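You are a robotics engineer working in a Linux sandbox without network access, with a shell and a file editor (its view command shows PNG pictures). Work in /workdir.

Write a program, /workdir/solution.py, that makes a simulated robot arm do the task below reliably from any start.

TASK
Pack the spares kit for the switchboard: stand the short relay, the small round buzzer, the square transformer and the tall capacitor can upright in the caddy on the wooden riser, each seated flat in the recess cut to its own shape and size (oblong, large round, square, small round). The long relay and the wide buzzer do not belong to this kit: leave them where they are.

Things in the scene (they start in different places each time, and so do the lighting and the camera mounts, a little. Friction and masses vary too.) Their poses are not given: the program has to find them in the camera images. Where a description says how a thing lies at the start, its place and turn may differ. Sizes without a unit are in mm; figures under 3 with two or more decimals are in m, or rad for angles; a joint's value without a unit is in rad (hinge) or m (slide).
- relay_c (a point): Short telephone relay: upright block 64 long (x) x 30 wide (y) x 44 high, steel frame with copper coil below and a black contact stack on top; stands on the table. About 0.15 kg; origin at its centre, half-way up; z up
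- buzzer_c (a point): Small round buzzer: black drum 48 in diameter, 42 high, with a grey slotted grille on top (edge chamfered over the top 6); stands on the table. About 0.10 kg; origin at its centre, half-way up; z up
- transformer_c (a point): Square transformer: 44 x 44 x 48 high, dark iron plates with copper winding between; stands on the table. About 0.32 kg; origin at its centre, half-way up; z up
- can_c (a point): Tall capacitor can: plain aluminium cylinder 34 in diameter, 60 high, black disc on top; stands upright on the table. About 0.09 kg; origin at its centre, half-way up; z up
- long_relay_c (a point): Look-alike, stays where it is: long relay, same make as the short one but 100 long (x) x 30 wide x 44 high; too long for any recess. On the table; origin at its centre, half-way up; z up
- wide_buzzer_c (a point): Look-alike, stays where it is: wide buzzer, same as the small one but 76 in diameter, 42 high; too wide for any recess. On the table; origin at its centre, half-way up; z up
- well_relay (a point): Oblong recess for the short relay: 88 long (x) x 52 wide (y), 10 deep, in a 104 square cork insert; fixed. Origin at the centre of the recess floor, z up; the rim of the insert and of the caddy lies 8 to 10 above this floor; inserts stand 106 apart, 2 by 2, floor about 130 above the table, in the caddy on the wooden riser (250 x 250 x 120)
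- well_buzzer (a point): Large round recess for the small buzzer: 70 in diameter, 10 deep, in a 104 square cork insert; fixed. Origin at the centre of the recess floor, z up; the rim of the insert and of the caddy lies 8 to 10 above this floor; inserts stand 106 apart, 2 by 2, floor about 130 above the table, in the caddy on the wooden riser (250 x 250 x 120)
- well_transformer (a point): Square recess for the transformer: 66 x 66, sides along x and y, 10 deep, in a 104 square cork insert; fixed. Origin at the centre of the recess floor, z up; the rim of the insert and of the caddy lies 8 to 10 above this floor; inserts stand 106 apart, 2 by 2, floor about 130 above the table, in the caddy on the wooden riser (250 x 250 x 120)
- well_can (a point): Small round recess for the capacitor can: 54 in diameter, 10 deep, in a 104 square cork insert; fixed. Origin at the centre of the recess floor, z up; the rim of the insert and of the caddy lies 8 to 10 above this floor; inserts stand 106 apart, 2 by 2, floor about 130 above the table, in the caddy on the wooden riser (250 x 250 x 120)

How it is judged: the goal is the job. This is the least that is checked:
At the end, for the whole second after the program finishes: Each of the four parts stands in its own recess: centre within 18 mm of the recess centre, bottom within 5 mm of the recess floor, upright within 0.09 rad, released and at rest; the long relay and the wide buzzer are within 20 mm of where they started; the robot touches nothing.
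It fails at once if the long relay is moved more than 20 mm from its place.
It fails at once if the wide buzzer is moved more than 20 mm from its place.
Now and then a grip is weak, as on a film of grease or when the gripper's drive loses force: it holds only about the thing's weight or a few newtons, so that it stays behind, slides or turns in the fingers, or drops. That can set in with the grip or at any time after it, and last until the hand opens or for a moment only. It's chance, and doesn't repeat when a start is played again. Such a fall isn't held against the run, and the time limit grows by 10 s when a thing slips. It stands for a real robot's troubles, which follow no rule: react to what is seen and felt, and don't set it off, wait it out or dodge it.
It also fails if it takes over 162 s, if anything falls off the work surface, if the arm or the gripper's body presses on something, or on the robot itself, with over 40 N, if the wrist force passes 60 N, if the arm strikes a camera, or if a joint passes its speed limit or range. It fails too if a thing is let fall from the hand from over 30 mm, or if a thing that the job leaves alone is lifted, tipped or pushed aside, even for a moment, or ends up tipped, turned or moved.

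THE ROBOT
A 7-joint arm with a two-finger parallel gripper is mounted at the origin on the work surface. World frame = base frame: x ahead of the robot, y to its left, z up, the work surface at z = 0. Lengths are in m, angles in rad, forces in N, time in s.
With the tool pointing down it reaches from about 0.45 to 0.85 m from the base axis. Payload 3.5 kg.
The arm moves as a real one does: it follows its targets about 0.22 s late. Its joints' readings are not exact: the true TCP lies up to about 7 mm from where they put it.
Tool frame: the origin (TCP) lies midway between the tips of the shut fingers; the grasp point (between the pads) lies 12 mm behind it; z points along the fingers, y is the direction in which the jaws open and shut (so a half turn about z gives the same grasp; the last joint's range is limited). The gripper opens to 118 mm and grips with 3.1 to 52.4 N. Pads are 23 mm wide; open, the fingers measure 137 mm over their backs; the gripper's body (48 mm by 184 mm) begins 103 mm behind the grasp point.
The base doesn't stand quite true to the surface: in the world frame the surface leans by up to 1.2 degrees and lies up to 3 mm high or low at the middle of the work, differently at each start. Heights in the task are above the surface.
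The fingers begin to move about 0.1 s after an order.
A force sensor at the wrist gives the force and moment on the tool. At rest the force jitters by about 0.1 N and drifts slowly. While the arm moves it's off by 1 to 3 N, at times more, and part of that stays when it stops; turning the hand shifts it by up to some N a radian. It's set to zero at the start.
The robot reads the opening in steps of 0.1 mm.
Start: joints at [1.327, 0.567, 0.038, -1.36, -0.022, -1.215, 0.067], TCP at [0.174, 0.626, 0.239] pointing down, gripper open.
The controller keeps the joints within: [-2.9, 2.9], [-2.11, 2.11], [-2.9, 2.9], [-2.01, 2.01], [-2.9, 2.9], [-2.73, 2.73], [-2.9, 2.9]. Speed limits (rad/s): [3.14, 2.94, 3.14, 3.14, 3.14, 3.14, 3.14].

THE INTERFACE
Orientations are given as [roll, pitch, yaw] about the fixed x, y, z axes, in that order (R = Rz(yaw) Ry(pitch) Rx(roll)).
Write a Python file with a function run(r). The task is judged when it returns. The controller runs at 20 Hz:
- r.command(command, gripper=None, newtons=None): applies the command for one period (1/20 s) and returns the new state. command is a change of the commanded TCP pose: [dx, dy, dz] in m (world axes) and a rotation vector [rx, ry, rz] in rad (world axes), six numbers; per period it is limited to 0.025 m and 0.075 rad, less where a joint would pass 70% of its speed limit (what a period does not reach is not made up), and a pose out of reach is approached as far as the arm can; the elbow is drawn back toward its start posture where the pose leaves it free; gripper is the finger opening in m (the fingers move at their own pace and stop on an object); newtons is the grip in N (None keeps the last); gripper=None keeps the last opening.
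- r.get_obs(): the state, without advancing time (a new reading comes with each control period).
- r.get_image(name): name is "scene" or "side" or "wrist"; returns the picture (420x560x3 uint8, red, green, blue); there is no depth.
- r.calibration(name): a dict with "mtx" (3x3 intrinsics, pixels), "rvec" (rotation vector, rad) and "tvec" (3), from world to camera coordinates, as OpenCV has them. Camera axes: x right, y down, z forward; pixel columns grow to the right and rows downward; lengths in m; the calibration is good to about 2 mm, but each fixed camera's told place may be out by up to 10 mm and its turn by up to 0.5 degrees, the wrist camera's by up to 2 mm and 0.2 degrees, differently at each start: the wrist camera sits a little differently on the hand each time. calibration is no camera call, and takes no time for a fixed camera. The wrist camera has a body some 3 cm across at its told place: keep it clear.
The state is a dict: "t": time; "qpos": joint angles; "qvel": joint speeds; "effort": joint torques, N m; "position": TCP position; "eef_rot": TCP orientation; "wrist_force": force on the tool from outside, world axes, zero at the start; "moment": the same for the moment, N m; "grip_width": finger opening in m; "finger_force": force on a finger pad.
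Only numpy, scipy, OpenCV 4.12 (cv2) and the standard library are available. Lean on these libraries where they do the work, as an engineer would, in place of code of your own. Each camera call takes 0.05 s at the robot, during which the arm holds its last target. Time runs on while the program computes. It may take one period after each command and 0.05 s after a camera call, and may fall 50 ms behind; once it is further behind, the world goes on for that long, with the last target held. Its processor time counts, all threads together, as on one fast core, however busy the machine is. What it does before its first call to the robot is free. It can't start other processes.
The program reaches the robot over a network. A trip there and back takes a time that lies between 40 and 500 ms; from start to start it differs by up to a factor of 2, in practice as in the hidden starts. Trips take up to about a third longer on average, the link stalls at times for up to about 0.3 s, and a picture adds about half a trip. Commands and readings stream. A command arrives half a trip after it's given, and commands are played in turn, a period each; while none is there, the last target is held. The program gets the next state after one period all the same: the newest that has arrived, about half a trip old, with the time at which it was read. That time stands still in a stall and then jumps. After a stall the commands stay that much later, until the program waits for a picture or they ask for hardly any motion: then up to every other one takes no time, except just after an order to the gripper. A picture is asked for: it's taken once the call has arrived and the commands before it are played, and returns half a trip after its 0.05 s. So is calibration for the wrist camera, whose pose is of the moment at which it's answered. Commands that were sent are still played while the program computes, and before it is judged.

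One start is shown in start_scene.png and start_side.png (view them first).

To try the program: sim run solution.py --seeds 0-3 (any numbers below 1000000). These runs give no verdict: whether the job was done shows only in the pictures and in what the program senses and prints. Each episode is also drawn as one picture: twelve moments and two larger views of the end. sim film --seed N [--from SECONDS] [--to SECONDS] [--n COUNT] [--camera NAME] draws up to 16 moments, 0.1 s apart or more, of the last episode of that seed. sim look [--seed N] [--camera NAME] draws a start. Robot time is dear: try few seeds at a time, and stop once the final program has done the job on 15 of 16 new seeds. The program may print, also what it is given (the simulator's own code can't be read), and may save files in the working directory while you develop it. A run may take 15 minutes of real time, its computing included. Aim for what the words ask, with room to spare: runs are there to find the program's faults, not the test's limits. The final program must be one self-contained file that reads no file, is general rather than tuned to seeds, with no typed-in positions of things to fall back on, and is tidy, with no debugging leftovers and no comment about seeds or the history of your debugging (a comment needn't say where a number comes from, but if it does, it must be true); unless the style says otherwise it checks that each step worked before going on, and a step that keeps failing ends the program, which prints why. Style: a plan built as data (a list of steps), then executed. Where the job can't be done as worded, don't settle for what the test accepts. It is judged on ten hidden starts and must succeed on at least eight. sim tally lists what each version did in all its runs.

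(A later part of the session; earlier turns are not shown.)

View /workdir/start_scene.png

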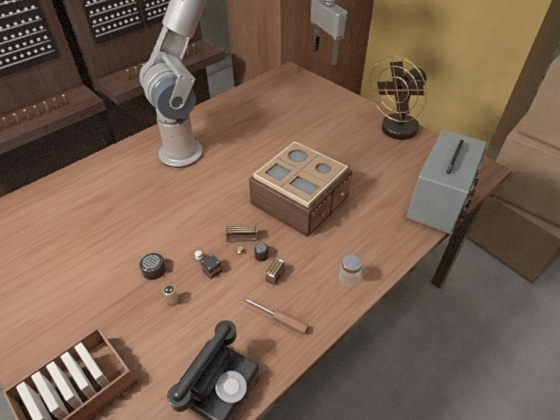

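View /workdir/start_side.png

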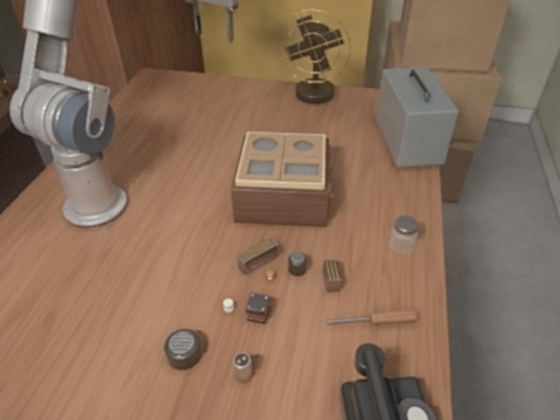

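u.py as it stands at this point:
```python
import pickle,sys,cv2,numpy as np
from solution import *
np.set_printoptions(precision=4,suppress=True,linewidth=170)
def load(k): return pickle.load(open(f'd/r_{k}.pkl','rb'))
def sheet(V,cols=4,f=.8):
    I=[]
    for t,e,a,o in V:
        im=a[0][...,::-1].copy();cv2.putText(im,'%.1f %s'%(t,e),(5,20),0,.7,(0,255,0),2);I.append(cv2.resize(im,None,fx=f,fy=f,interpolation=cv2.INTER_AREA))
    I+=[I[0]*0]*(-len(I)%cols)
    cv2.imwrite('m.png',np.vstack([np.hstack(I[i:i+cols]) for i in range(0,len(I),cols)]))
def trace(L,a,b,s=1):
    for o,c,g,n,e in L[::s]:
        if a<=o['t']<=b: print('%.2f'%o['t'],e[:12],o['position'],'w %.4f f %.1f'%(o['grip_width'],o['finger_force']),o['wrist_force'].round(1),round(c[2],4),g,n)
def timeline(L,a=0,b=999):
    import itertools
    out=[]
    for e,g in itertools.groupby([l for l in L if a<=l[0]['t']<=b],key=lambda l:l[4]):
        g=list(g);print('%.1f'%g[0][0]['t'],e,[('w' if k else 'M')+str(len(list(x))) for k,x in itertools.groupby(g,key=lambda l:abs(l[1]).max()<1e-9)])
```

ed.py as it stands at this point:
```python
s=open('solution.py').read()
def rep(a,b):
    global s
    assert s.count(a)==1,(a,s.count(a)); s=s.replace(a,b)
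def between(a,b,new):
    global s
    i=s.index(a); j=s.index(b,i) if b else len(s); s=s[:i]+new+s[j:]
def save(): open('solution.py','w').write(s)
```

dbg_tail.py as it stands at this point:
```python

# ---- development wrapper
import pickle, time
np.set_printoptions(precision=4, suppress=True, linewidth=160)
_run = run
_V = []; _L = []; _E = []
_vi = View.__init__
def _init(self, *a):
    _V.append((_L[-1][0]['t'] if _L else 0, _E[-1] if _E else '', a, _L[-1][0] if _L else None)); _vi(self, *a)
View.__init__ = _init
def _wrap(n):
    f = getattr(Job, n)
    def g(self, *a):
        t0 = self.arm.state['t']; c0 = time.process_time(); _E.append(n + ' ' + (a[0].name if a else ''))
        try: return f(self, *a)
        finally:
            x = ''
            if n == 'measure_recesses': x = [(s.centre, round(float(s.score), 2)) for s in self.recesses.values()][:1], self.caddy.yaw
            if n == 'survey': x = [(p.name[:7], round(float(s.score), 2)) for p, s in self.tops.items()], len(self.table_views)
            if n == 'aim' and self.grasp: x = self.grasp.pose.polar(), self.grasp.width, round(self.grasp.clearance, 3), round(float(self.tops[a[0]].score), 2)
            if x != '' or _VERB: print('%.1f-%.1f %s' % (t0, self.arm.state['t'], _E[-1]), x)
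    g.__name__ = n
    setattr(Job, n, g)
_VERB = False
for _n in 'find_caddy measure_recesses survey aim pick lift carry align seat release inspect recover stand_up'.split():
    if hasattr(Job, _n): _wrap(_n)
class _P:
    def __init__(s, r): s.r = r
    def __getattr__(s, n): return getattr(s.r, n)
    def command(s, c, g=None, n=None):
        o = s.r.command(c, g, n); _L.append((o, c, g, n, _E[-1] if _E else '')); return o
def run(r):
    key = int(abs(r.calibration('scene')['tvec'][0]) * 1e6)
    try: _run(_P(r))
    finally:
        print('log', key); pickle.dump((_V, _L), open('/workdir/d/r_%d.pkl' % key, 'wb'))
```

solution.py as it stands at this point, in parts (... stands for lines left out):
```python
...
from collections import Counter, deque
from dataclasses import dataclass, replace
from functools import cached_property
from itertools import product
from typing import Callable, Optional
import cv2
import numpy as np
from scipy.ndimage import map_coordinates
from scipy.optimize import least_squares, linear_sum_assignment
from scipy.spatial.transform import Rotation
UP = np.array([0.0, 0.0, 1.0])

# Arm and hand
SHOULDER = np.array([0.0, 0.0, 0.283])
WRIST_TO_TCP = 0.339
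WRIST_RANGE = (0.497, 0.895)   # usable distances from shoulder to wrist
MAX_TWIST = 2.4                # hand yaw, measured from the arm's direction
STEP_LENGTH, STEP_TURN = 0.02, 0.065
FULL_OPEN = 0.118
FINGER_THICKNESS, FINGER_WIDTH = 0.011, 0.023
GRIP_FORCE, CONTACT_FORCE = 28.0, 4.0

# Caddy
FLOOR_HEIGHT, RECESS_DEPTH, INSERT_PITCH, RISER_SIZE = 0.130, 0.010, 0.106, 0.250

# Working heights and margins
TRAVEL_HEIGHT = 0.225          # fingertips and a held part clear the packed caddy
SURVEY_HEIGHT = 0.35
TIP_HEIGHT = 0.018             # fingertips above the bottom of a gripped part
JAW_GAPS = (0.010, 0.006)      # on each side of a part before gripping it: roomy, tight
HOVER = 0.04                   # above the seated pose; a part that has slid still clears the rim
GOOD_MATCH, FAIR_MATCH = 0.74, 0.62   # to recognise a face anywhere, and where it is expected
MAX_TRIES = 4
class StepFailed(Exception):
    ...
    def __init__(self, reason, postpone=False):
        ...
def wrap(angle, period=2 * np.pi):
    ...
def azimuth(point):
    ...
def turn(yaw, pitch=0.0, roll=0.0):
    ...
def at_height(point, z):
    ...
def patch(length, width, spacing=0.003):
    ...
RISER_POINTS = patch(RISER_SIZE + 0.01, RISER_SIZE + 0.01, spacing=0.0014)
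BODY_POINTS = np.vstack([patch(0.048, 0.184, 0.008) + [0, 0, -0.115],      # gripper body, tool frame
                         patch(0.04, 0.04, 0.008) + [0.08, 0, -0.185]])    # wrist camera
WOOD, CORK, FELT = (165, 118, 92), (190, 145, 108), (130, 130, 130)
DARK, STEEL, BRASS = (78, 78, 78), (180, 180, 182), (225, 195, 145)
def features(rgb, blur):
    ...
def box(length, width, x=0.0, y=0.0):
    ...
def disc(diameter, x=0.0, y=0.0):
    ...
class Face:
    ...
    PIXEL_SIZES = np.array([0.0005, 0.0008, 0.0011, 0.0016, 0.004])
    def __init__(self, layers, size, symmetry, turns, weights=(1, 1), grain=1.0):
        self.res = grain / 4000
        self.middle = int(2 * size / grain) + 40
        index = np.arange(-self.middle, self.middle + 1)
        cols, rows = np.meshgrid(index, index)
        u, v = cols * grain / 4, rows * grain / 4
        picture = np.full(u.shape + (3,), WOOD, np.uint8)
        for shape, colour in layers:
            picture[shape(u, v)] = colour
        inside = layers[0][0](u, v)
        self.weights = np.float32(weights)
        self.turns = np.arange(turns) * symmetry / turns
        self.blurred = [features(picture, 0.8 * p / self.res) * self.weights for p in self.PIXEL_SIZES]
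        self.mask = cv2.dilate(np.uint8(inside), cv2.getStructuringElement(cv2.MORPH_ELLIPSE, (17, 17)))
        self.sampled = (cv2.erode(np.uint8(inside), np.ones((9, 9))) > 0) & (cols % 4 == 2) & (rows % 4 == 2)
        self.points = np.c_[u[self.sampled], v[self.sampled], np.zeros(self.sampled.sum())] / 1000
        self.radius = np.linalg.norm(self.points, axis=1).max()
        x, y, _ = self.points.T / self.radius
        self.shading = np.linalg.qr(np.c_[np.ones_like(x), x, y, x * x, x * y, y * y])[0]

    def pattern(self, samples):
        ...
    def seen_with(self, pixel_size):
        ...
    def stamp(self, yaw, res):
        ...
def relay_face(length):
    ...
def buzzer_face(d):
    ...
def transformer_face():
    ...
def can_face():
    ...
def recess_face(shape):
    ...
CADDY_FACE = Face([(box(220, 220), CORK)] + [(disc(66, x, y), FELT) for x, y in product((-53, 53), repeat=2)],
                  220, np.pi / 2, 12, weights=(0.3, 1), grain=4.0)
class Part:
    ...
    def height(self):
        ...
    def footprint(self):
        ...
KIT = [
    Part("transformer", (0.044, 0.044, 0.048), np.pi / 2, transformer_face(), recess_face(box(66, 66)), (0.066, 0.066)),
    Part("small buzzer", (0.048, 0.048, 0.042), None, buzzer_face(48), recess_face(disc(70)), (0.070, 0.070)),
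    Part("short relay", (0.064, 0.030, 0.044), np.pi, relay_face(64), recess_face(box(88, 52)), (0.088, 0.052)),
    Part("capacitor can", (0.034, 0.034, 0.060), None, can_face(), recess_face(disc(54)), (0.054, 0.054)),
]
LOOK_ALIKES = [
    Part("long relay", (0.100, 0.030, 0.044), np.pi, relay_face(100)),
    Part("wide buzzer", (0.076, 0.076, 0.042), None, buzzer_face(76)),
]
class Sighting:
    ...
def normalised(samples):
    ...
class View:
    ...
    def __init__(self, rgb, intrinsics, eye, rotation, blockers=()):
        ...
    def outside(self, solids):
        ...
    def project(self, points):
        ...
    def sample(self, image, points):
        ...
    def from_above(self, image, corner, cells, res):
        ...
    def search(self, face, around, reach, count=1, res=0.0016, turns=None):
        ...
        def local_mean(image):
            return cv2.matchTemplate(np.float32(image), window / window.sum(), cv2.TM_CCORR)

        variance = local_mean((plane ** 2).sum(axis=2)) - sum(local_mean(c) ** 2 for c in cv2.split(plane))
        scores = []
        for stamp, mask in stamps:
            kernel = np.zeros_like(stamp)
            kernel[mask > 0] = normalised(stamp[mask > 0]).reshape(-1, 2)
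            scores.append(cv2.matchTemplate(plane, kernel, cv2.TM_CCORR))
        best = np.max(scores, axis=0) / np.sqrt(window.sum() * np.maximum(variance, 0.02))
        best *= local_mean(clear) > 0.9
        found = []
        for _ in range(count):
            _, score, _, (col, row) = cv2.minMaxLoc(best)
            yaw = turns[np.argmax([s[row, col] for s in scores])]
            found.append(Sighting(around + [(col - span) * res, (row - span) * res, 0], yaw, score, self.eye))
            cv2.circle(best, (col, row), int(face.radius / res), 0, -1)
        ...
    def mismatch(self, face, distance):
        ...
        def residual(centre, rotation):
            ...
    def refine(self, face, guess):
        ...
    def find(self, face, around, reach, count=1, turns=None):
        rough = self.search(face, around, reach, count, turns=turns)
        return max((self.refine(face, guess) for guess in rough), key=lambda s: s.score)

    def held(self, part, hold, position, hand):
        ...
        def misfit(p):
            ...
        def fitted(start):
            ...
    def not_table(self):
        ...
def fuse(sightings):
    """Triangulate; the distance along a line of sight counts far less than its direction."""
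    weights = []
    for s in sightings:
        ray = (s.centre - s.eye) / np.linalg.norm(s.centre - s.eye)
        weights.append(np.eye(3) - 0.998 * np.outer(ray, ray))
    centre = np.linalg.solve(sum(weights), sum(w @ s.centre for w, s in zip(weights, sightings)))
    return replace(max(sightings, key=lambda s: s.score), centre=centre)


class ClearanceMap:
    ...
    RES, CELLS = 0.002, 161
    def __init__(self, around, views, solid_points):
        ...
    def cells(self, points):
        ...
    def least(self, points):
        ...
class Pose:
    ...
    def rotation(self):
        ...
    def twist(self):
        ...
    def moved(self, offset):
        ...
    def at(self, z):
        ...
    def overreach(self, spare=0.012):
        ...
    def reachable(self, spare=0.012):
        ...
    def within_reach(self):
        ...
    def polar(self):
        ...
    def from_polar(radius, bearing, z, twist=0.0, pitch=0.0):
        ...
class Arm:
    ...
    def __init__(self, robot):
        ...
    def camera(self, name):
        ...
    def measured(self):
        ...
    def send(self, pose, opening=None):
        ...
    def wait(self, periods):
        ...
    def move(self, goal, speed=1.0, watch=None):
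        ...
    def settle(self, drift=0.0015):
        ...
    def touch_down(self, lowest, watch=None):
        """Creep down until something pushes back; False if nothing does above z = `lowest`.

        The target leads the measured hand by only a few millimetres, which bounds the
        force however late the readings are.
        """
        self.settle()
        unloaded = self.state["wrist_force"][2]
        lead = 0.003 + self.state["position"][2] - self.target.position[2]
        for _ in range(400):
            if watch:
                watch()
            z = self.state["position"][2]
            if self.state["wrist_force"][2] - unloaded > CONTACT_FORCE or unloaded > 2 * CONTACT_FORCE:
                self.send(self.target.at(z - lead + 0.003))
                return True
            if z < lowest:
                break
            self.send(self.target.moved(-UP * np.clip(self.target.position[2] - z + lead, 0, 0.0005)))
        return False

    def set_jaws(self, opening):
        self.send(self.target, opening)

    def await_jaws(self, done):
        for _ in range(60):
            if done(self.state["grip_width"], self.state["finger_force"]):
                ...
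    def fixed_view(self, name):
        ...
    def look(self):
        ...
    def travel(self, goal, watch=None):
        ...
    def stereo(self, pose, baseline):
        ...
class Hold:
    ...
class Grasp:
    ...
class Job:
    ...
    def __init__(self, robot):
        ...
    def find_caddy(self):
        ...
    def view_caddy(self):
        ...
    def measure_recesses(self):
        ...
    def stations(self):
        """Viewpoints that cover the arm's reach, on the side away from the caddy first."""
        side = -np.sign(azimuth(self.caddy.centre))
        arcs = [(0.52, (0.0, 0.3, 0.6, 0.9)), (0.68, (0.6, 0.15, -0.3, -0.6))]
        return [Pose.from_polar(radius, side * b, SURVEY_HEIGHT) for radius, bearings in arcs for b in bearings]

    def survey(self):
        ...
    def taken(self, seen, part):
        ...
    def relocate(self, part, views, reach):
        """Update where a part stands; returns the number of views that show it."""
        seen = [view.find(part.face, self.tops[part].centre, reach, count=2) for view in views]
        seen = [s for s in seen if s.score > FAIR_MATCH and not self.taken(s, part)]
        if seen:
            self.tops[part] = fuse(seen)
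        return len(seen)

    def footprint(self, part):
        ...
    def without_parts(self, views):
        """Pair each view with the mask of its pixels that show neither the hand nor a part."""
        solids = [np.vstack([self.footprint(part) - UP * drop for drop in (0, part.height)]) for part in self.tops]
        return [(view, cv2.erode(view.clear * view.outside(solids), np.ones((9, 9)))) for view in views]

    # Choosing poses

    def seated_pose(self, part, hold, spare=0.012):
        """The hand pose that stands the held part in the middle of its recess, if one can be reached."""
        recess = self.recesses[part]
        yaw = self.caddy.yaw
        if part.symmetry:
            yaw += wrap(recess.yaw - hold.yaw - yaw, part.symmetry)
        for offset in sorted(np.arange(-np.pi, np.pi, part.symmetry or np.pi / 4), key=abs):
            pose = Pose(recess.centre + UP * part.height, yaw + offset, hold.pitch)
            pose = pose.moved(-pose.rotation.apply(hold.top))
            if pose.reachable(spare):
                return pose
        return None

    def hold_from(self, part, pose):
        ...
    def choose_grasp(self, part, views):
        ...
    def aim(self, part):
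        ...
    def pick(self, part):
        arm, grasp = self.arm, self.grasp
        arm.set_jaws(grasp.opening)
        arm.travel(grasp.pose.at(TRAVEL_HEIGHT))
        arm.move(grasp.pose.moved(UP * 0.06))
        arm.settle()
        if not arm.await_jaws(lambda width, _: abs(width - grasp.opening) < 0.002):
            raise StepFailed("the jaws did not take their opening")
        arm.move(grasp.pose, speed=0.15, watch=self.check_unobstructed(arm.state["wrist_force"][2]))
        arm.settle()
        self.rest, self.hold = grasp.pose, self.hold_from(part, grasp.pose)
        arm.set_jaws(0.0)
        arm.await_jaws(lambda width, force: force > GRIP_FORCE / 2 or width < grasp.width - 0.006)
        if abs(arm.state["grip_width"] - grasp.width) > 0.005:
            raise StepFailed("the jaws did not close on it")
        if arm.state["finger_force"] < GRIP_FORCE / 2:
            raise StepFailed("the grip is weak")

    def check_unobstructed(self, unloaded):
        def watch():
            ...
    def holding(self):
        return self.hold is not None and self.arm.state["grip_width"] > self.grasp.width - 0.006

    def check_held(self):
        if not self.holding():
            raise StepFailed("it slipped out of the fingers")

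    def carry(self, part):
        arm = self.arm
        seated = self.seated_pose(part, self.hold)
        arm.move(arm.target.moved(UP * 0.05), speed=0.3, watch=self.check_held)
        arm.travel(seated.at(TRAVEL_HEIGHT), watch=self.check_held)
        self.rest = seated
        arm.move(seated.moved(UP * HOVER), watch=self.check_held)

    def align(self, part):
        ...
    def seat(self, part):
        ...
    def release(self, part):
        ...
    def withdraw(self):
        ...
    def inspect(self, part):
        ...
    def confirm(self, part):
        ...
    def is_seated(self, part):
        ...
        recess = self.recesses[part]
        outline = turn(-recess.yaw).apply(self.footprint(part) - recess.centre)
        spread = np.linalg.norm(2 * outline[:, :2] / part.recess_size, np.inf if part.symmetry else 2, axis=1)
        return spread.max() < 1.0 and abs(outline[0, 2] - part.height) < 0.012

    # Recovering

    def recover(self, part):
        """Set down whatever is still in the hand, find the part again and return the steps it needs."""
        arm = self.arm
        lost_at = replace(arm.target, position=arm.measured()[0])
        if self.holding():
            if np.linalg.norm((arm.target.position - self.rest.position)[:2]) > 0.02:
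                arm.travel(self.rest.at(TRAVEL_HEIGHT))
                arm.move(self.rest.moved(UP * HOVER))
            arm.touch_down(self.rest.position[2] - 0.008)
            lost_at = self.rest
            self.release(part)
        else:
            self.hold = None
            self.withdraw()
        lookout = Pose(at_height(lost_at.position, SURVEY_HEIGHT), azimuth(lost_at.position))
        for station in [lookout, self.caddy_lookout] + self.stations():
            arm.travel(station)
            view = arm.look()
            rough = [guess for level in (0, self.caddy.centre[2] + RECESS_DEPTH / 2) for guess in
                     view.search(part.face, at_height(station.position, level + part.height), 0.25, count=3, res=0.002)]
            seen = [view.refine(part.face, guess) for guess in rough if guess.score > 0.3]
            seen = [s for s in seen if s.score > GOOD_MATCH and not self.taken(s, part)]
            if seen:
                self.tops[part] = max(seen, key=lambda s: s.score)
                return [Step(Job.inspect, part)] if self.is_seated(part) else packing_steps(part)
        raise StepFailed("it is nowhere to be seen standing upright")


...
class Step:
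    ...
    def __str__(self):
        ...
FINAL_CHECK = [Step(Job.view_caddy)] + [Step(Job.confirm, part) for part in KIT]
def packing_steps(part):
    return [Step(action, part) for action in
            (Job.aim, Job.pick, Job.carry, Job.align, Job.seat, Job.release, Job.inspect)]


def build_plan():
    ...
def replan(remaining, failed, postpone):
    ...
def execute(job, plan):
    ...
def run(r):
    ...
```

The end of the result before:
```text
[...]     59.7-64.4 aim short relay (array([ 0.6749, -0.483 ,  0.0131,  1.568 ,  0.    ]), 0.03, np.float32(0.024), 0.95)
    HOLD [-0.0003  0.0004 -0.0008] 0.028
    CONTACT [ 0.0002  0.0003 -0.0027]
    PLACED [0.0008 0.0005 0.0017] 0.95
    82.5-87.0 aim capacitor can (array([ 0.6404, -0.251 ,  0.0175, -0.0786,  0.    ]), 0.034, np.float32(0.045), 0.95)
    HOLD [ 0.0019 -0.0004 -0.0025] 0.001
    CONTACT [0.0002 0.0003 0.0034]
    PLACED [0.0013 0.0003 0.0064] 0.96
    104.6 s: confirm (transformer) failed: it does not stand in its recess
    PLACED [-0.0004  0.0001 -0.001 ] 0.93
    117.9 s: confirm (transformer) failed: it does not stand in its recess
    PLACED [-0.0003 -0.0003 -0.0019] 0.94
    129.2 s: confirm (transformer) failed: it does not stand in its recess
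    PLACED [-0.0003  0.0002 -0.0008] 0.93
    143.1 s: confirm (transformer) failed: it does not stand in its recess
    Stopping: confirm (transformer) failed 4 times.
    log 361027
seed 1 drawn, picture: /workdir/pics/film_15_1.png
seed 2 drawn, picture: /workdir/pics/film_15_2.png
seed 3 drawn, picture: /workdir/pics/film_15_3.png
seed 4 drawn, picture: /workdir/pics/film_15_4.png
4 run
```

```bash
cd /workdir; python3 -c "
from u import *
W=[]
for k in (361812,361027,367469,382113):
  V,L=load(k);W+=V[-2:] if k!=361812 else [v for v in V if 104.5<v[0]<108.3][-2:]
sheet(W)
V,L=load(382113);t=max(L,key=lambda l:np.linalg.norm(l[0]['wrist_force']))[0]['t'];trace(L,t-.7,t+.4)
V,L=load(361812);trace(L,60,61.6)
V,L=load(361027)
for t,e,a,o in V[-2:]:
  v=View(*a)
  for g in v.search(KIT[0].face,np.array([.6365,.164,.1753]),.03,2): print(g,v.refine(KIT[0].face,g))
"
```

View /workdir/m.png

```text
70.30 seat short r [0.4116 0.1987 0.1541] w 0.0299 f 27.9 [-0.3  0.2 -1. ] -0.0005 None 28.0
70.35 seat short r [0.4116 0.1987 0.1537] w 0.0299 f 27.9 [-0.8 -0.3 -1.2] -0.0005 None 28.0
70.40 seat short r [0.4116 0.1987 0.1532] w 0.0299 f 27.9 [-0.6  0.1 -1.1] -0.0005 None 28.0
70.45 seat short r [0.4116 0.1988 0.1527] w 0.0299 f 27.9 [-0.3  0.4 -1. ] -0.0005 None 28.0
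70.50 seat short r [0.4116 0.1987 0.1522] w 0.0299 f 27.9 [-0.1  0.  -1.2] -0.0005 None 28.0
70.55 seat short r [0.4116 0.1987 0.1517] w 0.0299 f 27.9 [ 0.1 -0.2 -1.2] -0.0005 None 28.0
70.60 seat short r [0.4116 0.1987 0.1512] w 0.0299 f 27.9 [-0.2 -0.2 -1.2] -0.0005 None 28.0
70.65 seat short r [0.4116 0.1987 0.1507] w 0.0299 f 27.9 [-0.2  0.1 -1.1] -0.0005 None 28.0
70.70 seat short r [0.4116 0.1987 0.1502] w 0.0299 f 27.9 [-0.4  0.  -1.5] -0.0005 None 28.0
70.75 seat short r [0.4116 0.1987 0.1497] w 0.0299 f 27.9 [ 0.1 -0.1 -1.5] -0.0005 None 28.0
70.80 seat short r [0.4116 0.1987 0.1496] w 0.0299 f 27.9 [-2.7  0.6 19.6] -0.0005 None 28.0
70.85 seat short r [0.4117 0.1987 0.1496] w 0.0299 f 27.9 [-3.   0.4 21. ] 0.0028 None 28.0
70.90 release shor [0.4116 0.1987 0.1495] w 0.0299 f 27.9 [-4.1  0.3 26.8] 0.0 0.05 28.0
70.95 release shor [0.4116 0.1987 0.1495] w 0.0299 f 27.9 [-4.9  0.4 35.5] 0.0 None 28.0
71.00 release shor [0.4117 0.1987 0.1495] w 0.0299 f 27.9 [-5.4  0.2 41.9] 0.0 None 28.0
71.05 release shor [0.4116 0.1987 0.1495] w 0.0299 f 27.9 [-4.7  1.2 40.1] 0.0 None 28.0
71.10 release shor [0.4116 0.1986 0.149 ] w 0.0316 f 0.0 [-1.4 -1.9 -2.4] 0.0 None 28.0
71.15 release shor [0.4118 0.1989 0.1485] w 0.0392 f 0.0 [-0.5 -0.9 -0.6] 0.0 None 28.0
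71.19 release shor [0.4118 0.1988 0.1483] w 0.0455 f 0.0 [-1.  -0.9 -0.6] 0.0 None 28.0
71.25 release shor [0.4117 0.1987 0.1481] w 0.0486 f 0.0 [-0.2  0.  -0.1] 0.0 None 28.0
71.30 release shor [0.4117 0.1987 0.1481] w 0.0495 f 0.0 [-0.5 -0.3  0.1] 0.0001 None 28.0
71.34 release shor [0.4116 0.1987 0.1482] w 0.0499 f 0.0 [-0.3 -0.   0.1] 0.0004 None 28.0
71.40 release shor [0.4116 0.1986 0.1482] w 0.0500 f 0.0 [-0.3 -0.  -0. ] 0.0011 None 28.0
60.04 pick short r [ 0.5304 -0.2512  0.0113] w 0.0500 f 0.0 [-0.2 -0.3  0. ] 0.0 None 28.0
60.09 pick short r [ 0.5304 -0.2512  0.0112] w 0.0500 f 0.0 [0.1 0.1 0.1] 0.0 None 28.0
60.14 pick short r [ 0.5304 -0.2512  0.0111] w 0.0500 f 0.0 [-0.   0.   0.2] 0.0 None 28.0
60.19 pick short r [ 0.5304 -0.2512  0.0111] w 0.0483 f 0.0 [ 0.2 -0.   0.2] 0.0 None 28.0
60.24 pick short r [ 0.5304 -0.2512  0.011 ] w 0.0407 f 0.0 [-0.2  0.1 -0. ] 0.0 None 28.0
60.29 pick short r [ 0.5304 -0.2512  0.011 ] w 0.0304 f 2.3 [-0.3  0.1 -0.6] 0.0 None 28.0
60.34 pick short r [ 0.5304 -0.2512  0.011 ] w 0.0299 f 27.9 [0.  0.2 1.2] 0.0 None 28.0
60.39 carry short  [ 0.5304 -0.2512  0.011 ] w 0.0299 f 27.9 [ 0.4 -0.1  0.6] 0.0001 None 28.0
60.44 carry short  [ 0.5303 -0.2512  0.011 ] w 0.0299 f 27.9 [ 0.4 -0.2  0. ] 0.0004 None 28.0
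60.49 carry short  [ 0.5303 -0.2512  0.011 ] w 0.0300 f 11.8 [-0.1  0.   0.1] 0.001 None 28.0
60.54 carry short  [ 0.5303 -0.2512  0.011 ] w 0.0300 f 9.0 [ 0.2 -0.2 -0.5] 0.0018 None 28.0
60.59 carry short  [ 0.5303 -0.2512  0.011 ] w 0.0300 f 8.8 [ 0.2 -0.1 -0.9] 0.0028 None 28.0
60.64 carry short  [ 0.5303 -0.2511  0.011 ] w 0.0300 f 8.7 [ 0.2 -0.1 -1. ] 0.0038 None 28.0
60.69 carry short  [ 0.5302 -0.2512  0.011 ] w 0.0300 f 8.7 [ 0.3 -0.2 -0.9] 0.0046 None 28.0
60.74 carry short  [ 0.5302 -0.2512  0.011 ] w 0.0300 f 8.7 [ 0.4 -0.1 -0.9] 0.0052 None 28.0
60.79 carry short  [ 0.5303 -0.2511  0.011 ] w 0.0300 f 8.7 [ 0.3 -0.1 -0.8] 0.0055 None 28.0
60.84 carry short  [ 0.5301 -0.2511  0.011 ] w 0.0300 f 8.7 [ 1.2 -0.7 -1.2] 0.0055 None 28.0
60.89 carry short  [ 0.5287 -0.2506  0.012 ] w 0.0300 f 8.7 [ 0.4 -0.4 -1.4] 0.0052 None 28.0
60.94 carry short  [ 0.5274 -0.25    0.0145] w 0.0300 f 8.7 [ 0.8 -0.  -1.2] 0.0046 None 28.0
60.99 carry short  [ 0.5264 -0.2496  0.0185] w 0.0300 f 8.7 [-0.1  0.8 -1.6] 0.0038 None 28.0
61.04 carry short  [ 0.5263 -0.2496  0.0237] w 0.0299 f 8.7 [ 0.2 -0.6 -2.6] 0.0028 None 28.0
61.09 carry short  [ 0.5271 -0.2499  0.0297] w 0.0299 f 8.7 [0.6 1.  0.6] 0.0018 None 28.0
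61.14 carry short  [ 0.5282 -0.2503  0.0358] w 0.0294 f 8.4 [-0.6 -0.7  0.7] 0.001 None 28.0
61.19 carry short  [ 0.5294 -0.2508  0.0415] w 0.0111 f 0.0 [-0.5 -0.4  0.4] 0.0004 None 28.0
61.24 recover shor [ 0.5298 -0.2509  0.0466] w 0.0039 f 0.0 [-1.2 -0.4  0.2] 0.0001 None 28.0
61.29 recover shor [ 0.5301 -0.2509  0.0508] w 0.0013 f 0.0 [0.1 0.2 1.1] 0.0004 None 28.0
61.34 recover shor [ 0.5302 -0.251   0.0541] w 0.0005 f 0.0 [-0.1 -0.8  1.2] 0.0011 None 28.0
61.39 recover shor [ 0.5303 -0.251   0.0565] w 0.0005 f 0.0 [ 0.  -0.4  0.6] 0.0021 None 28.0
61.44 recover shor [ 0.5304 -0.2509  0.0581] w 0.0005 f 0.0 [ 0.4 -0.4  0.6] 0.0033 None 28.0
61.49 recover shor [ 0.5303 -0.2509  0.0591] w 0.0005 f 0.0 [ 0.3 -0.4  0.4] 0.0044 None 28.0
61.54 recover shor [ 0.5302 -0.2509  0.0597] w 0.0005 f 0.0 [-0.2 -0.9  0.3] 0.0054 None 28.0
61.59 recover shor [ 0.53   -0.2508  0.0605] w 0.0005 f 0.0 [ 0.3 -0.1  0.3] 0.0061 None 28.0
Sighting(centre=array([0.6205, 0.156 , 0.1753]), yaw=np.float64(0.0), score=0.4006376564502716, eye=array([0.5945, 0.1695, 0.5053])) Sighting(centre=array([0.6199, 0.156 , 0.1868]), yaw=np.float64(0.20488624817302292), score=np.float64(0.18523815604717886), eye=array([0.5945, 0.1695, 0.5053]))
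Sighting(centre=array([0.6445, 0.1736, 0.1753]), yaw=np.float64(0.0), score=0.3787759840488434, eye=array([0.5945, 0.1695, 0.5053])) Sighting(centre=array([0.646 , 0.174 , 0.1685]), yaw=np.float64(0.024322434616816935), score=np.float64(0.06958038937815336), eye=array([0.5945, 0.1695, 0.5053]))
Sighting(centre=array([0.6413, 0.1592, 0.1753]), yaw=np.float64(0.0), score=0.4182634949684143, eye=array([0.6152, 0.3279, 0.5055])) Sighting(centre=array([0.6404, 0.1596, 0.1765]), yaw=np.float64(0.10351148739251656), score=np.float64(0.2703304931555257), eye=array([0.6152, 0.3279, 0.5055]))
Sighting(centre=array([0.6253, 0.1928, 0.1753]), yaw=np.float64(0.0), score=0.3417337238788605, eye=array([0.6152, 0.3279, 0.5055])) Sighting(centre=array([0.6248, 0.2   , 0.194 ]), yaw=np.float64(0.016329227919543565), score=np.float64(0.08865656670132371), eye=array([0.6152, 0.3279, 0.5055]))
```

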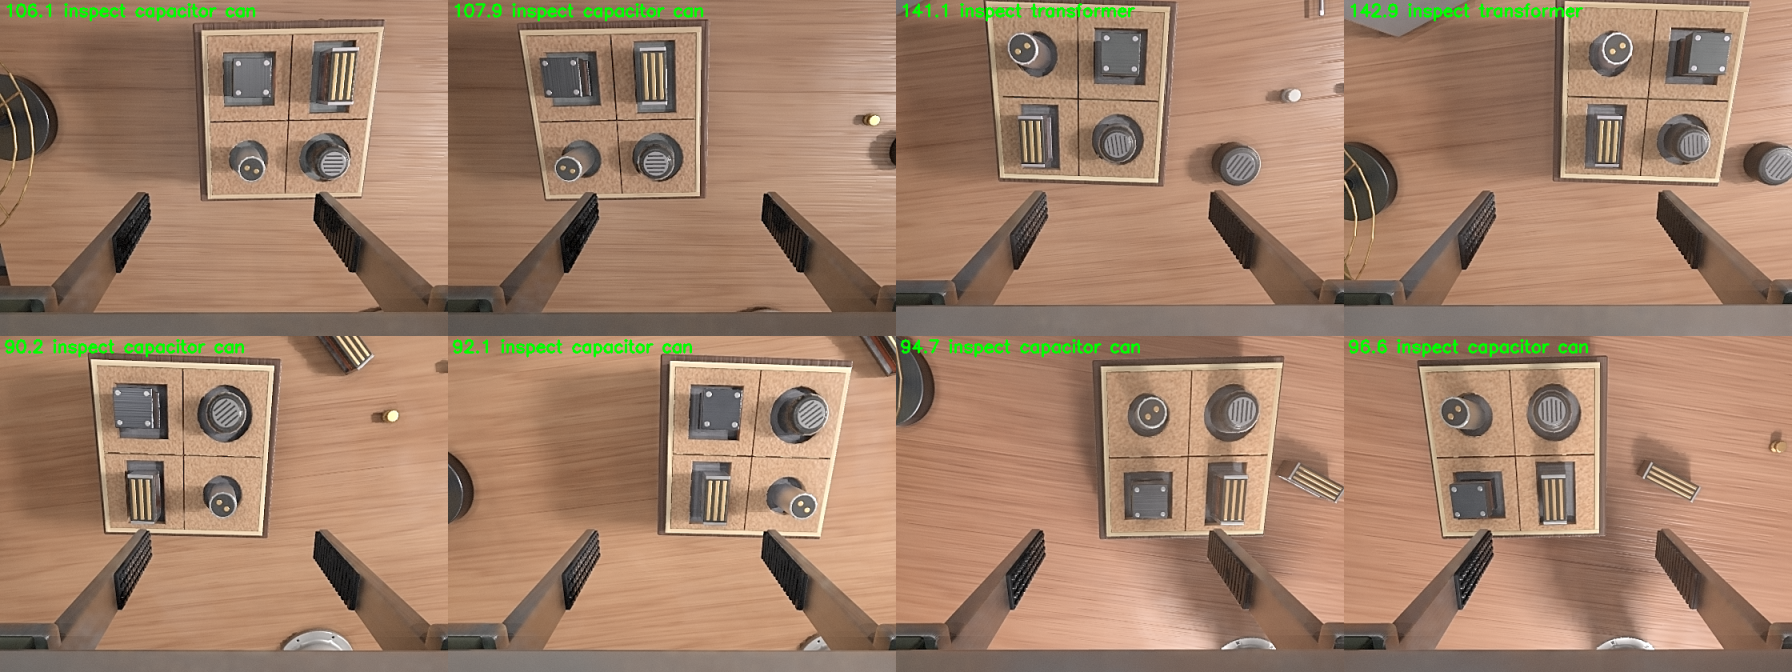

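```bash
cd /workdir; cat > t8.py <<'E'
from u import *
import solution,copy
cases=[]
for k in (361812,382113,367469,361027):
  V,L=load(k)
  for t,e,a,o in V:
    cad=e.startswith('inspect')
    if cad or e.startswith(('survey','aim')):
      v=View(*a)
      for p in KIT: cases.append((v,p,at_height(o['position'],p.height+.127*cad),cad))
res={}
for mode in ('dil','in','er'):
  for p in KIT:
    f=copy.copy(p.face);K=lambda n:cv2.getStructuringElement(cv2.MORPH_ELLIPSE,(n,n))
    if mode!='dil': f.mask=cv2.erode(f.mask,K(17 if mode=='in' else 29))
    for i,(v,q,c,cad) in enumerate(cases):
      if q is p: res[mode,i]=[(g.score,v.refine(f,g)) for g in v.search(f,c,.16,3,res=.002)]
for p in KIT:
  for mode in ('dil','in','er'):
    R=Counter();lo=1
    for i,(v,q,c,cad) in enumerate(cases):
      if q is not p: continue
      b=max(s.score for m in ('dil','in','er') for g,s in res[m,i])
      if b<.78: continue
      j=next((j for j,(g,s) in enumerate(res[mode,i]) if s.score>b-.03),-1);R[j]+=1
      if j>=0: lo=min(lo,res[mode,i][j][0])
    print(p.name,mode,sorted(R.items()),round(lo,2))
E
python3 t8.py
```

```text
transformer dil [(-1, 16), (0, 26), (1, 5)] 0.46
transformer in [(-1, 9), (0, 35), (1, 3)] 0.38
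transformer er [(0, 47)] 0.51
small buzzer dil [(-1, 2), (0, 39), (1, 4)] 0.51
small buzzer in [(-1, 1), (0, 41), (1, 3)] 0.56
small buzzer er [(0, 43), (1, 2)] 0.61
short relay dil [(-1, 3), (0, 42), (1, 2), (2, 1)] 0.55
short relay in [(-1, 1), (0, 44), (1, 1), (2, 2)] 0.64
short relay er [(-1, 2), (0, 41), (1, 3), (2, 2)] 0.67
capacitor can dil [(0, 51)] 0.49
capacitor can in [(0, 51)] 0.68
capacitor can er [(0, 51)] 0.67
```

```bash
cd /workdir; cat > p4.py <<'E'
from ed import *
between("        self.mask = cv2.dilate","        self.points =",'''        self.mask = cv2.erode(np.uint8(inside), np.ones((11, 11)))
        self.sampled = (self.mask > 0) & (cols % 4 == 2) & (rows % 4 == 2)
''')
rep("cv2.circle(best, (col, row), int(face.radius / res), 0, -1)","cv2.circle(best, (col, row), int(min(face.radius, reach / 5) / res), 0, -1)")
rep("reach, count=2) for","reach, count=3) for")
rep("arcs = [(0.52,","arcs = [(0.55,")
between("        lead = 0.003 +","    def set_jaws",'''        offset = self.target.position[2] - self.state["position"][2]
        for _ in range(400):
            if watch:
                watch()
            z = self.state["position"][2] + offset
            if self.state["wrist_force"][2] - unloaded > CONTACT_FORCE or unloaded > 2 * CONTACT_FORCE:
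                self.send(self.target.at(z + 0.0005))
                return True
            if z < lowest:
                break
            self.send(self.target.moved(-UP * np.clip(self.target.position[2] - z + CREEP_LEAD, 0, CREEP_STEP)))
        return False

''')
rep("FULL_OPEN = 0.118\n","CREEP_STEP, CREEP_LEAD = 0.00035, 0.0022\nFULL_OPEN = 0.118\n")
between("    def carry(","    def seat(",'''    def check_gripped(self):
        self.check_held()
        if self.arm.state["finger_force"] < GRIP_FORCE / 2:
            raise StepFailed("the grip is weak")

    def lift(self, part):
        self.arm.move(self.rest.moved(UP * HOVER), speed=0.3, watch=self.check_gripped)
        self.arm.move(self.rest.at(TRAVEL_HEIGHT).within_reach(), watch=self.check_gripped)

    def carry(self, part):
        seated = self.seated_pose(part, self.hold)
        self.arm.travel(seated.at(TRAVEL_HEIGHT), watch=self.check_held)
        self.rest = seated
        self.arm.move(seated.moved(UP * HOVER), watch=self.check_held)

    def align(self, part):
        """See whether the part has slid or turned in the fingers, and allow for it."""
        view = self.arm.look()
        self.check_held()
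        hold = view.held(part, self.hold, *self.arm.measured())
        if hold is None:
            raise StepFailed("its top is not to be seen between the fingers")
        print("HOLD", hold.top - self.hold.top, round(hold.pitch - self.hold.pitch, 3))
        if np.linalg.norm(hold.top - self.hold.top) < 0.006 and abs(hold.pitch - self.hold.pitch) < 0.1:
            return
        rest = Pose(self.rest.position + self.rest.rotation.apply(self.hold.top), self.rest.yaw, hold.pitch)
        rest = rest.moved(-rest.rotation.apply(hold.top))
        if not rest.reachable(spare=0.003):
            raise StepFailed("it has turned too far in the fingers")
        self.hold, self.rest = hold, rest
        self.arm.move(rest.moved(UP * HOVER / 2), speed=0.4, watch=self.check_held)

''')
rep('''        if arm.state["finger_force"] < GRIP_FORCE / 2:
            raise StepFailed("the grip is weak")

    def check_unob''','''        self.check_gripped()

    def check_unob''')
rep("def seated_pose(self, part, hold, spare=0.012)","def seated_pose(self, part, hold)")
rep("if pose.reachable(spare):","if pose.reachable():")
rep("Job.pick, Job.carry","Job.pick, Job.lift, Job.carry")
between("    def recover(","        lookout = Pose(at_h",'''    def set_down(self, part):
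        """Lower a held part onto its resting place, by touch alone if it cannot be seen."""
        arm = self.arm
        if np.linalg.norm((arm.target.position - self.rest.position)[:2]) > 0.02:
            arm.travel(self.rest.at(TRAVEL_HEIGHT), watch=self.check_held)
        if arm.target.position[2] > self.rest.position[2] + HOVER / 2:
            arm.move(self.rest.moved(UP * HOVER), speed=0.6, watch=self.check_held)
            with suppress(StepFailed):
                self.align(part)
                self.seat(part)
                return
        arm.touch_down(self.rest.position[2] - 0.008, self.check_held)

    def recover(self, part):
        """Empty the hand, then find the part again and return the steps it needs."""
        arm = self.arm
        with suppress(StepFailed):
            self.check_held()
            self.set_down(part)
        lost_at = arm.measured()[0]
        if self.holding():
            if lost_at[2] > self.rest.position[2] + HOVER + 0.005:
                raise StepFailed("it could not be set down")
            self.release(part)
        else:
            self.hold = None
            self.withdraw()
''')
rep("at_height(lost_at.position, SURVEY_HEIGHT), azimuth(lost_at.position)","at_height(lost_at, SURVEY_HEIGHT), azimuth(lost_at)")
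rep('''key=lambda s: s.score)
                return [Step''','''key=lambda s: s.score)
                self.relocate(part, [view], 0.02)
                return [Step''')
save()
E
python3 p4.py; sed -i "s/seat release inspect/seat release view_caddy inspect/" dbg_tail.py; cat solution.py dbg_tail.py > dbg.py; sim run dbg.py --seeds 5-12 > o.txt; grep -v -e HOLD -e CONTACT -e PLACED -e drawn -e measure_ o.txt | cut -c1-170; cat > st.py <<'E'
import re,numpy as np
np.set_printoptions(precision=4,suppress=True)
for k in ('HOLD','CONTACT','PLACED'):
    a=np.array([[float(x) for x in re.findall(r'-?\d+\.\d*',l)] for l in open('o.txt') if k in l]);print(k,len(a),a.min(0),a.max(0))
E
python3 st.py
```

```text
seed 5: ran (96.44 s, 5.22 s of it while the program computed)
  peaks (forces smoothed over 0.04 s; joint_speed as a share of its limit): {'wrist_N': 20.87, 'joint_speed': 0.3}
  printed:
    0.0-4.6 view_caddy  ([(array([0.3738, 0.2039, 0.1299]), 0.99)], np.float64(-0.08981348824282501))
    4.6-13.1 survey  ([('long re', 0.98), ('wide bu', 0.91), ('short r', 0.98), ('capacit', 0.96), ('transfo', 0.92), ('small b', 0.83)], 3)
    13.1-18.8 aim transformer (array([ 0.6307, -0.7338,  0.0089, -0.662 ,  0.16  ]), 0.044, np.float32(0.027), 0.96)
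    34.1-38.7 aim small buzzer (array([ 0.6894, -0.622 ,  0.0063, -0.0035,  0.    ]), 0.048, np.float32(0.085), 0.89)
    54.5-58.8 aim short relay (array([ 0.5776, -0.2502,  0.0122,  0.3161,  0.    ]), 0.03, np.float32(0.014), 0.95)
    73.0-77.3 aim capacitor can (array([ 0.4383, -0.1444,  0.0144, -0.0025,  0.2   ]), 0.034, np.float32(0.044), 0.96)
    Kit packed: all four parts were seen seated in their recesses.
    log 371811
seed 6: stopped at 80.57 s: the program stopped with an error, or used up its computing time (80.57 s, 4.64 s of it while the program computed)
  peaks (forces smoothed over 0.04 s; joint_speed as a share of its limit): {'wrist_N': 13.68, 'joint_speed': 0.42}
  printed:
    Traceback (most recent call last):
      File "/workdir/dbg.py", line 955, in run
        try: _run(_P(r))
             ~~~~^^^^^^^
      File "/workdir/dbg.py", line 921, in run
        execute(Job(r), build_plan())
        ~~~~~~~^^^^^^^^^^^^^^^^^^^^^^
      File "/workdir/dbg.py", line 908, in execute
        further = step.action(job, step.part) if step.part else step.action(job)
                  ~~~~~~~~~~~^^^^^^^^^^^^^^^^
      File "/workdir/dbg.py", line 936, in g
        try: return f(self, *a)
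                    ~^^^^^^^^^^
      File "/workdir/dbg.py", line 842, in recover
        with suppress(StepFailed):
             ^^^^^^^^
    NameError: name 'suppress' is not defined
    0.0-4.6 view_caddy  ([(array([0.5275, 0.2987, 0.1324]), 0.99)], np.float64(-0.05677678196736538))
    4.6-12.4 survey  ([('long re', 0.97), ('wide bu', 0.92), ('short r', 0.96), ('transfo', 0.95), ('capacit', 0.93), ('small b', 0.88)], 3)
    12.4-18.8 aim transformer (array([ 0.5525, -0.4199,  0.0198, -1.5541,  0.    ]), 0.044, np.float32(0.029), 0.96)
    33.7-37.3 aim small buzzer (array([ 0.6511,  0.0131,  0.0176, -0.0136,  0.    ]), 0.048, np.float32(0.041), 0.9)
    51.6-56.0 aim short relay (array([ 0.5685, -0.2063,  0.0161,  0.8974,  0.    ]), 0.03, np.float32(0.026), 0.91)
    71.2-76.2 aim capacitor can (array([ 0.5689, -0.6702,  0.0212, -0.0057,  0.    ]), 0.034, np.float32(0.034), 0.95)
    80.5 s: lift (capacitor can) failed: the grip is weak
    log 377404
seed 7: ran (15.08 s, 1.29 s of it while the program computed)
  peaks (forces smoothed over 0.04 s; joint_speed as a share of its limit): {'wrist_N': 1.23, 'joint_speed': 0.22}
  printed:
    0.1-4.5 view_caddy  ([(array([0.5227, 0.4255, 0.1343]), 0.99)], np.float64(1.4398966328953218))
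    4.5 s: measure recesses failed: the recess for the small buzzer was not recognised
    4.5-7.3 view_caddy  ([(array([0.5223, 0.4259, 0.1346]), 0.99)], np.float64(1.4398966328953218))
    7.3 s: measure recesses failed: the recess for the short relay was not recognised
    7.3-10.1 view_caddy  ([(array([0.5226, 0.4257, 0.1341]), 0.99)], np.float64(1.4398966328953218))
    10.1 s: measure recesses failed: the recess for the short relay was not recognised
    10.1-13.4 view_caddy  ([(array([0.5223, 0.4258, 0.1348]), 0.99)], np.float64(1.4398966328953218))
    13.4 s: measure recesses failed: the recess for the short relay was not recognised
    Stopping: measure recesses failed 4 times.
    log 377562
seed 8: stopped at 61.18 s: the program stopped with an error, or used up its computing time (61.18 s, 4.17 s of it while the program computed)
  peaks (forces smoothed over 0.04 s; joint_speed as a share of its limit): {'wrist_N': 26.94, 'joint_speed': 0.28}
  printed:
    Traceback (most recent call last):
      File "/workdir/dbg.py", line 955, in run
        try: _run(_P(r))
             ~~~~^^^^^^^
      File "/workdir/dbg.py", line 921, in run
        execute(Job(r), build_plan())
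        ~~~~~~~^^^^^^^^^^^^^^^^^^^^^^
      File "/workdir/dbg.py", line 908, in execute
        further = step.action(job, step.part) if step.part else step.action(job)
                  ~~~~~~~~~~~^^^^^^^^^^^^^^^^
      File "/workdir/dbg.py", line 936, in g
        try: return f(self, *a)
                    ~^^^^^^^^^^
      File "/workdir/dbg.py", line 842, in recover
        with suppress(StepFailed):
             ^^^^^^^^
    NameError: name 'suppress' is not defined
    0.1-4.4 view_caddy  ([(array([0.4862, 0.3264, 0.1266]), 0.99)], np.float64(0.09179503002448663))
    4.4-12.6 survey  ([('long re', 0.96), ('wide bu', 0.89), ('short r', 0.96), ('transfo', 0.95), ('capacit', 0.94), ('small b', 0.88)], 3)
    12.6-17.8 aim transformer (array([ 0.4319, -0.5347,  0.019 ,  0.7454,  0.32  ]), 0.044, np.float32(0.076), 0.96)
    32.7-37.1 aim small buzzer (array([ 0.629 , -0.4706,  0.0162,  0.3829,  0.08  ]), 0.048, np.float32(0.021), 0.91)
    52.1-56.4 aim short relay (array([ 0.5678, -0.2589,  0.0135, -0.9931,  0.    ]), 0.03, np.float32(0.027), 0.93)
    61.1 s: lift (short relay) failed: the grip is weak
    log 346440
seed 9: ran (15.78 s, 1.47 s of it while the program computed)
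  peaks (forces smoothed over 0.04 s; joint_speed as a share of its limit): {'wrist_N': 1.35, 'joint_speed': 0.17}
  printed:
    0.1-4.8 view_caddy  ([(array([0.6092, 0.2533, 0.1246]), 0.99)], np.float64(0.1308996938995747))
    4.8 s: measure recesses failed: the recess for the short relay was not recognised
    4.8-8.1 view_caddy  ([(array([0.6098, 0.2534, 0.1219]), 0.99)], np.float64(0.1308996938995747))
    8.1 s: measure recesses failed: the recess for the short relay was not recognised
    8.1-11.3 view_caddy  ([(array([0.6092, 0.2547, 0.126 ]), 0.99)], np.float64(0.1308996938995747))
    11.3 s: measure recesses failed: the recess for the short relay was not recognised
    11.3-14.1 view_caddy  ([(array([0.6099, 0.2536, 0.1227]), 0.99)], np.float64(0.1308996938995747))
    14.1 s: measure recesses failed: the recess for the short relay was not recognised
    Stopping: measure recesses failed 4 times.
    log 391432
seed 10: stopped at 62.37 s: the program stopped with an error, or used up its computing time (62.37 s, 5.12 s of it while the program computed)
  peaks (forces smoothed over 0.04 s; joint_speed as a share of its limit): {'wrist_N': 21.02, 'joint_speed': 0.26}
  printed:
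    Traceback (most recent call last):
      File "/workdir/dbg.py", line 955, in run
        try: _run(_P(r))
             ~~~~^^^^^^^
      File "/workdir/dbg.py", line 921, in run
        execute(Job(r), build_plan())
        ~~~~~~~^^^^^^^^^^^^^^^^^^^^^^
      File "/workdir/dbg.py", line 908, in execute
        further = step.action(job, step.part) if step.part else step.action(job)
                  ~~~~~~~~~~~^^^^^^^^^^^^^^^^
      File "/workdir/dbg.py", line 936, in g
        try: return f(self, *a)
                    ~^^^^^^^^^^
      File "/workdir/dbg.py", line 842, in recover
        with suppress(StepFailed):
             ^^^^^^^^
    NameError: name 'suppress' is not defined
    0.1-5.2 view_caddy  ([(array([0.6193, 0.2408, 0.1277]), 0.99)], np.float64(-0.13688185135863912))
    5.2-12.8 survey  ([('long re', 0.97), ('wide bu', 0.87), ('short r', 0.97), ('capacit', 0.96), ('transfo', 0.94), ('small b', 0.9)], 3)
    12.8-19.4 aim transformer (array([ 0.4994, -0.6731,  0.0179, -0.2068,  0.04  ]), 0.044, np.float32(0.112), 0.96)
    34.9-38.7 aim small buzzer (array([ 0.5976, -0.1808,  0.0154,  0.0281,  0.    ]), 0.048, np.float32(0.029), 0.9)
    53.3-57.6 aim short relay (array([ 0.6674, -0.2948,  0.0117, -0.4456,  0.    ]), 0.03, np.float32(0.042), 0.96)
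    62.3 s: lift (short relay) failed: the grip is weak
    log 406311
seed 11: stopped at 62.87 s: the program stopped with an error, or used up its computing time (62.87 s, 4.92 s of it while the program computed)
  peaks (forces smoothed over 0.04 s; joint_speed as a share of its limit): {'wrist_N': 21.96, 'joint_speed': 0.32}
  printed:
    Traceback (most recent call last):
      File "/workdir/dbg.py", line 955, in run
        try: _run(_P(r))
             ~~~~^^^^^^^
      File "/workdir/dbg.py", line 921, in run
        execute(Job(r), build_plan())
        ~~~~~~~^^^^^^^^^^^^^^^^^^^^^^
      File "/workdir/dbg.py", line 908, in execute
        further = step.action(job, step.part) if step.part else step.action(job)
                  ~~~~~~~~~~~^^^^^^^^^^^^^^^^
      File "/workdir/dbg.py", line 936, in g
        try: return f(self, *a)
                    ~^^^^^^^^^^
      File "/workdir/dbg.py", line 842, in recover
        with suppress(StepFailed):
             ^^^^^^^^
    NameError: name 'suppress' is not defined
    0.0-4.7 view_caddy  ([(array([0.3992, 0.1542, 0.1222]), 0.99)], np.float64(-0.18036034899637232))
    4.7-13.2 survey  ([('long re', 0.95), ('short r', 0.94), ('wide bu', 0.84), ('capacit', 0.94), ('transfo', 0.93), ('small b', 0.85)], 3)
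    13.2-19.3 aim transformer (array([ 0.7095, -0.1636,  0.0117,  0.8995,  0.16  ]), 0.044, np.float32(0.046), 0.96)
    34.7-38.6 aim small buzzer (array([ 0.6635, -0.2536,  0.0142, -0.0792,  0.    ]), 0.048, np.float32(0.071), 0.83)
    53.4-57.5 aim short relay (array([ 0.4498, -0.2455,  0.0115, -1.0954,  0.32  ]), 0.03, np.float32(0.044), 0.95)
    62.8 s: lift (short relay) failed: the grip is weak
    log 341360
seed 12: ran (15.78 s, 1.3 s of it while the program computed)
  peaks (forces smoothed over 0.04 s; joint_speed as a share of its limit): {'wrist_N': 1.41, 'joint_speed': 0.17}
  printed:
    0.1-4.8 view_caddy  ([], np.float64(1.4398966328953218))
    4.8 s: measure recesses failed: the recess for the transformer was not recognised
    4.8-8.0 view_caddy  ([], np.float64(1.4398966328953218))
    8.0 s: measure recesses failed: the recess for the transformer was not recognised
    8.0-11.2 view_caddy  ([], np.float64(1.4398966328953218))
    11.2 s: measure recesses failed: the recess for the transformer was not recognised
    11.2-14.0 view_caddy  ([], np.float64(1.4398966328953218))
    14.0 s: measure recesses failed: the recess for the transformer was not recognised
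    Stopping: measure recesses failed 4 times.
    log 359451
8 run
HOLD 13 [-0.0013 -0.0013 -0.0036 -0.035 ] [0.0025 0.0008 0.0038 0.038 ]
CONTACT 13 [ 0.      0.0001 -0.0008] [0.0004 0.0003 0.0037]
PLACED 17 [-0.0023 -0.0021 -0.002   0.84  ] [0.0019 0.0021 0.005  0.96  ]
```

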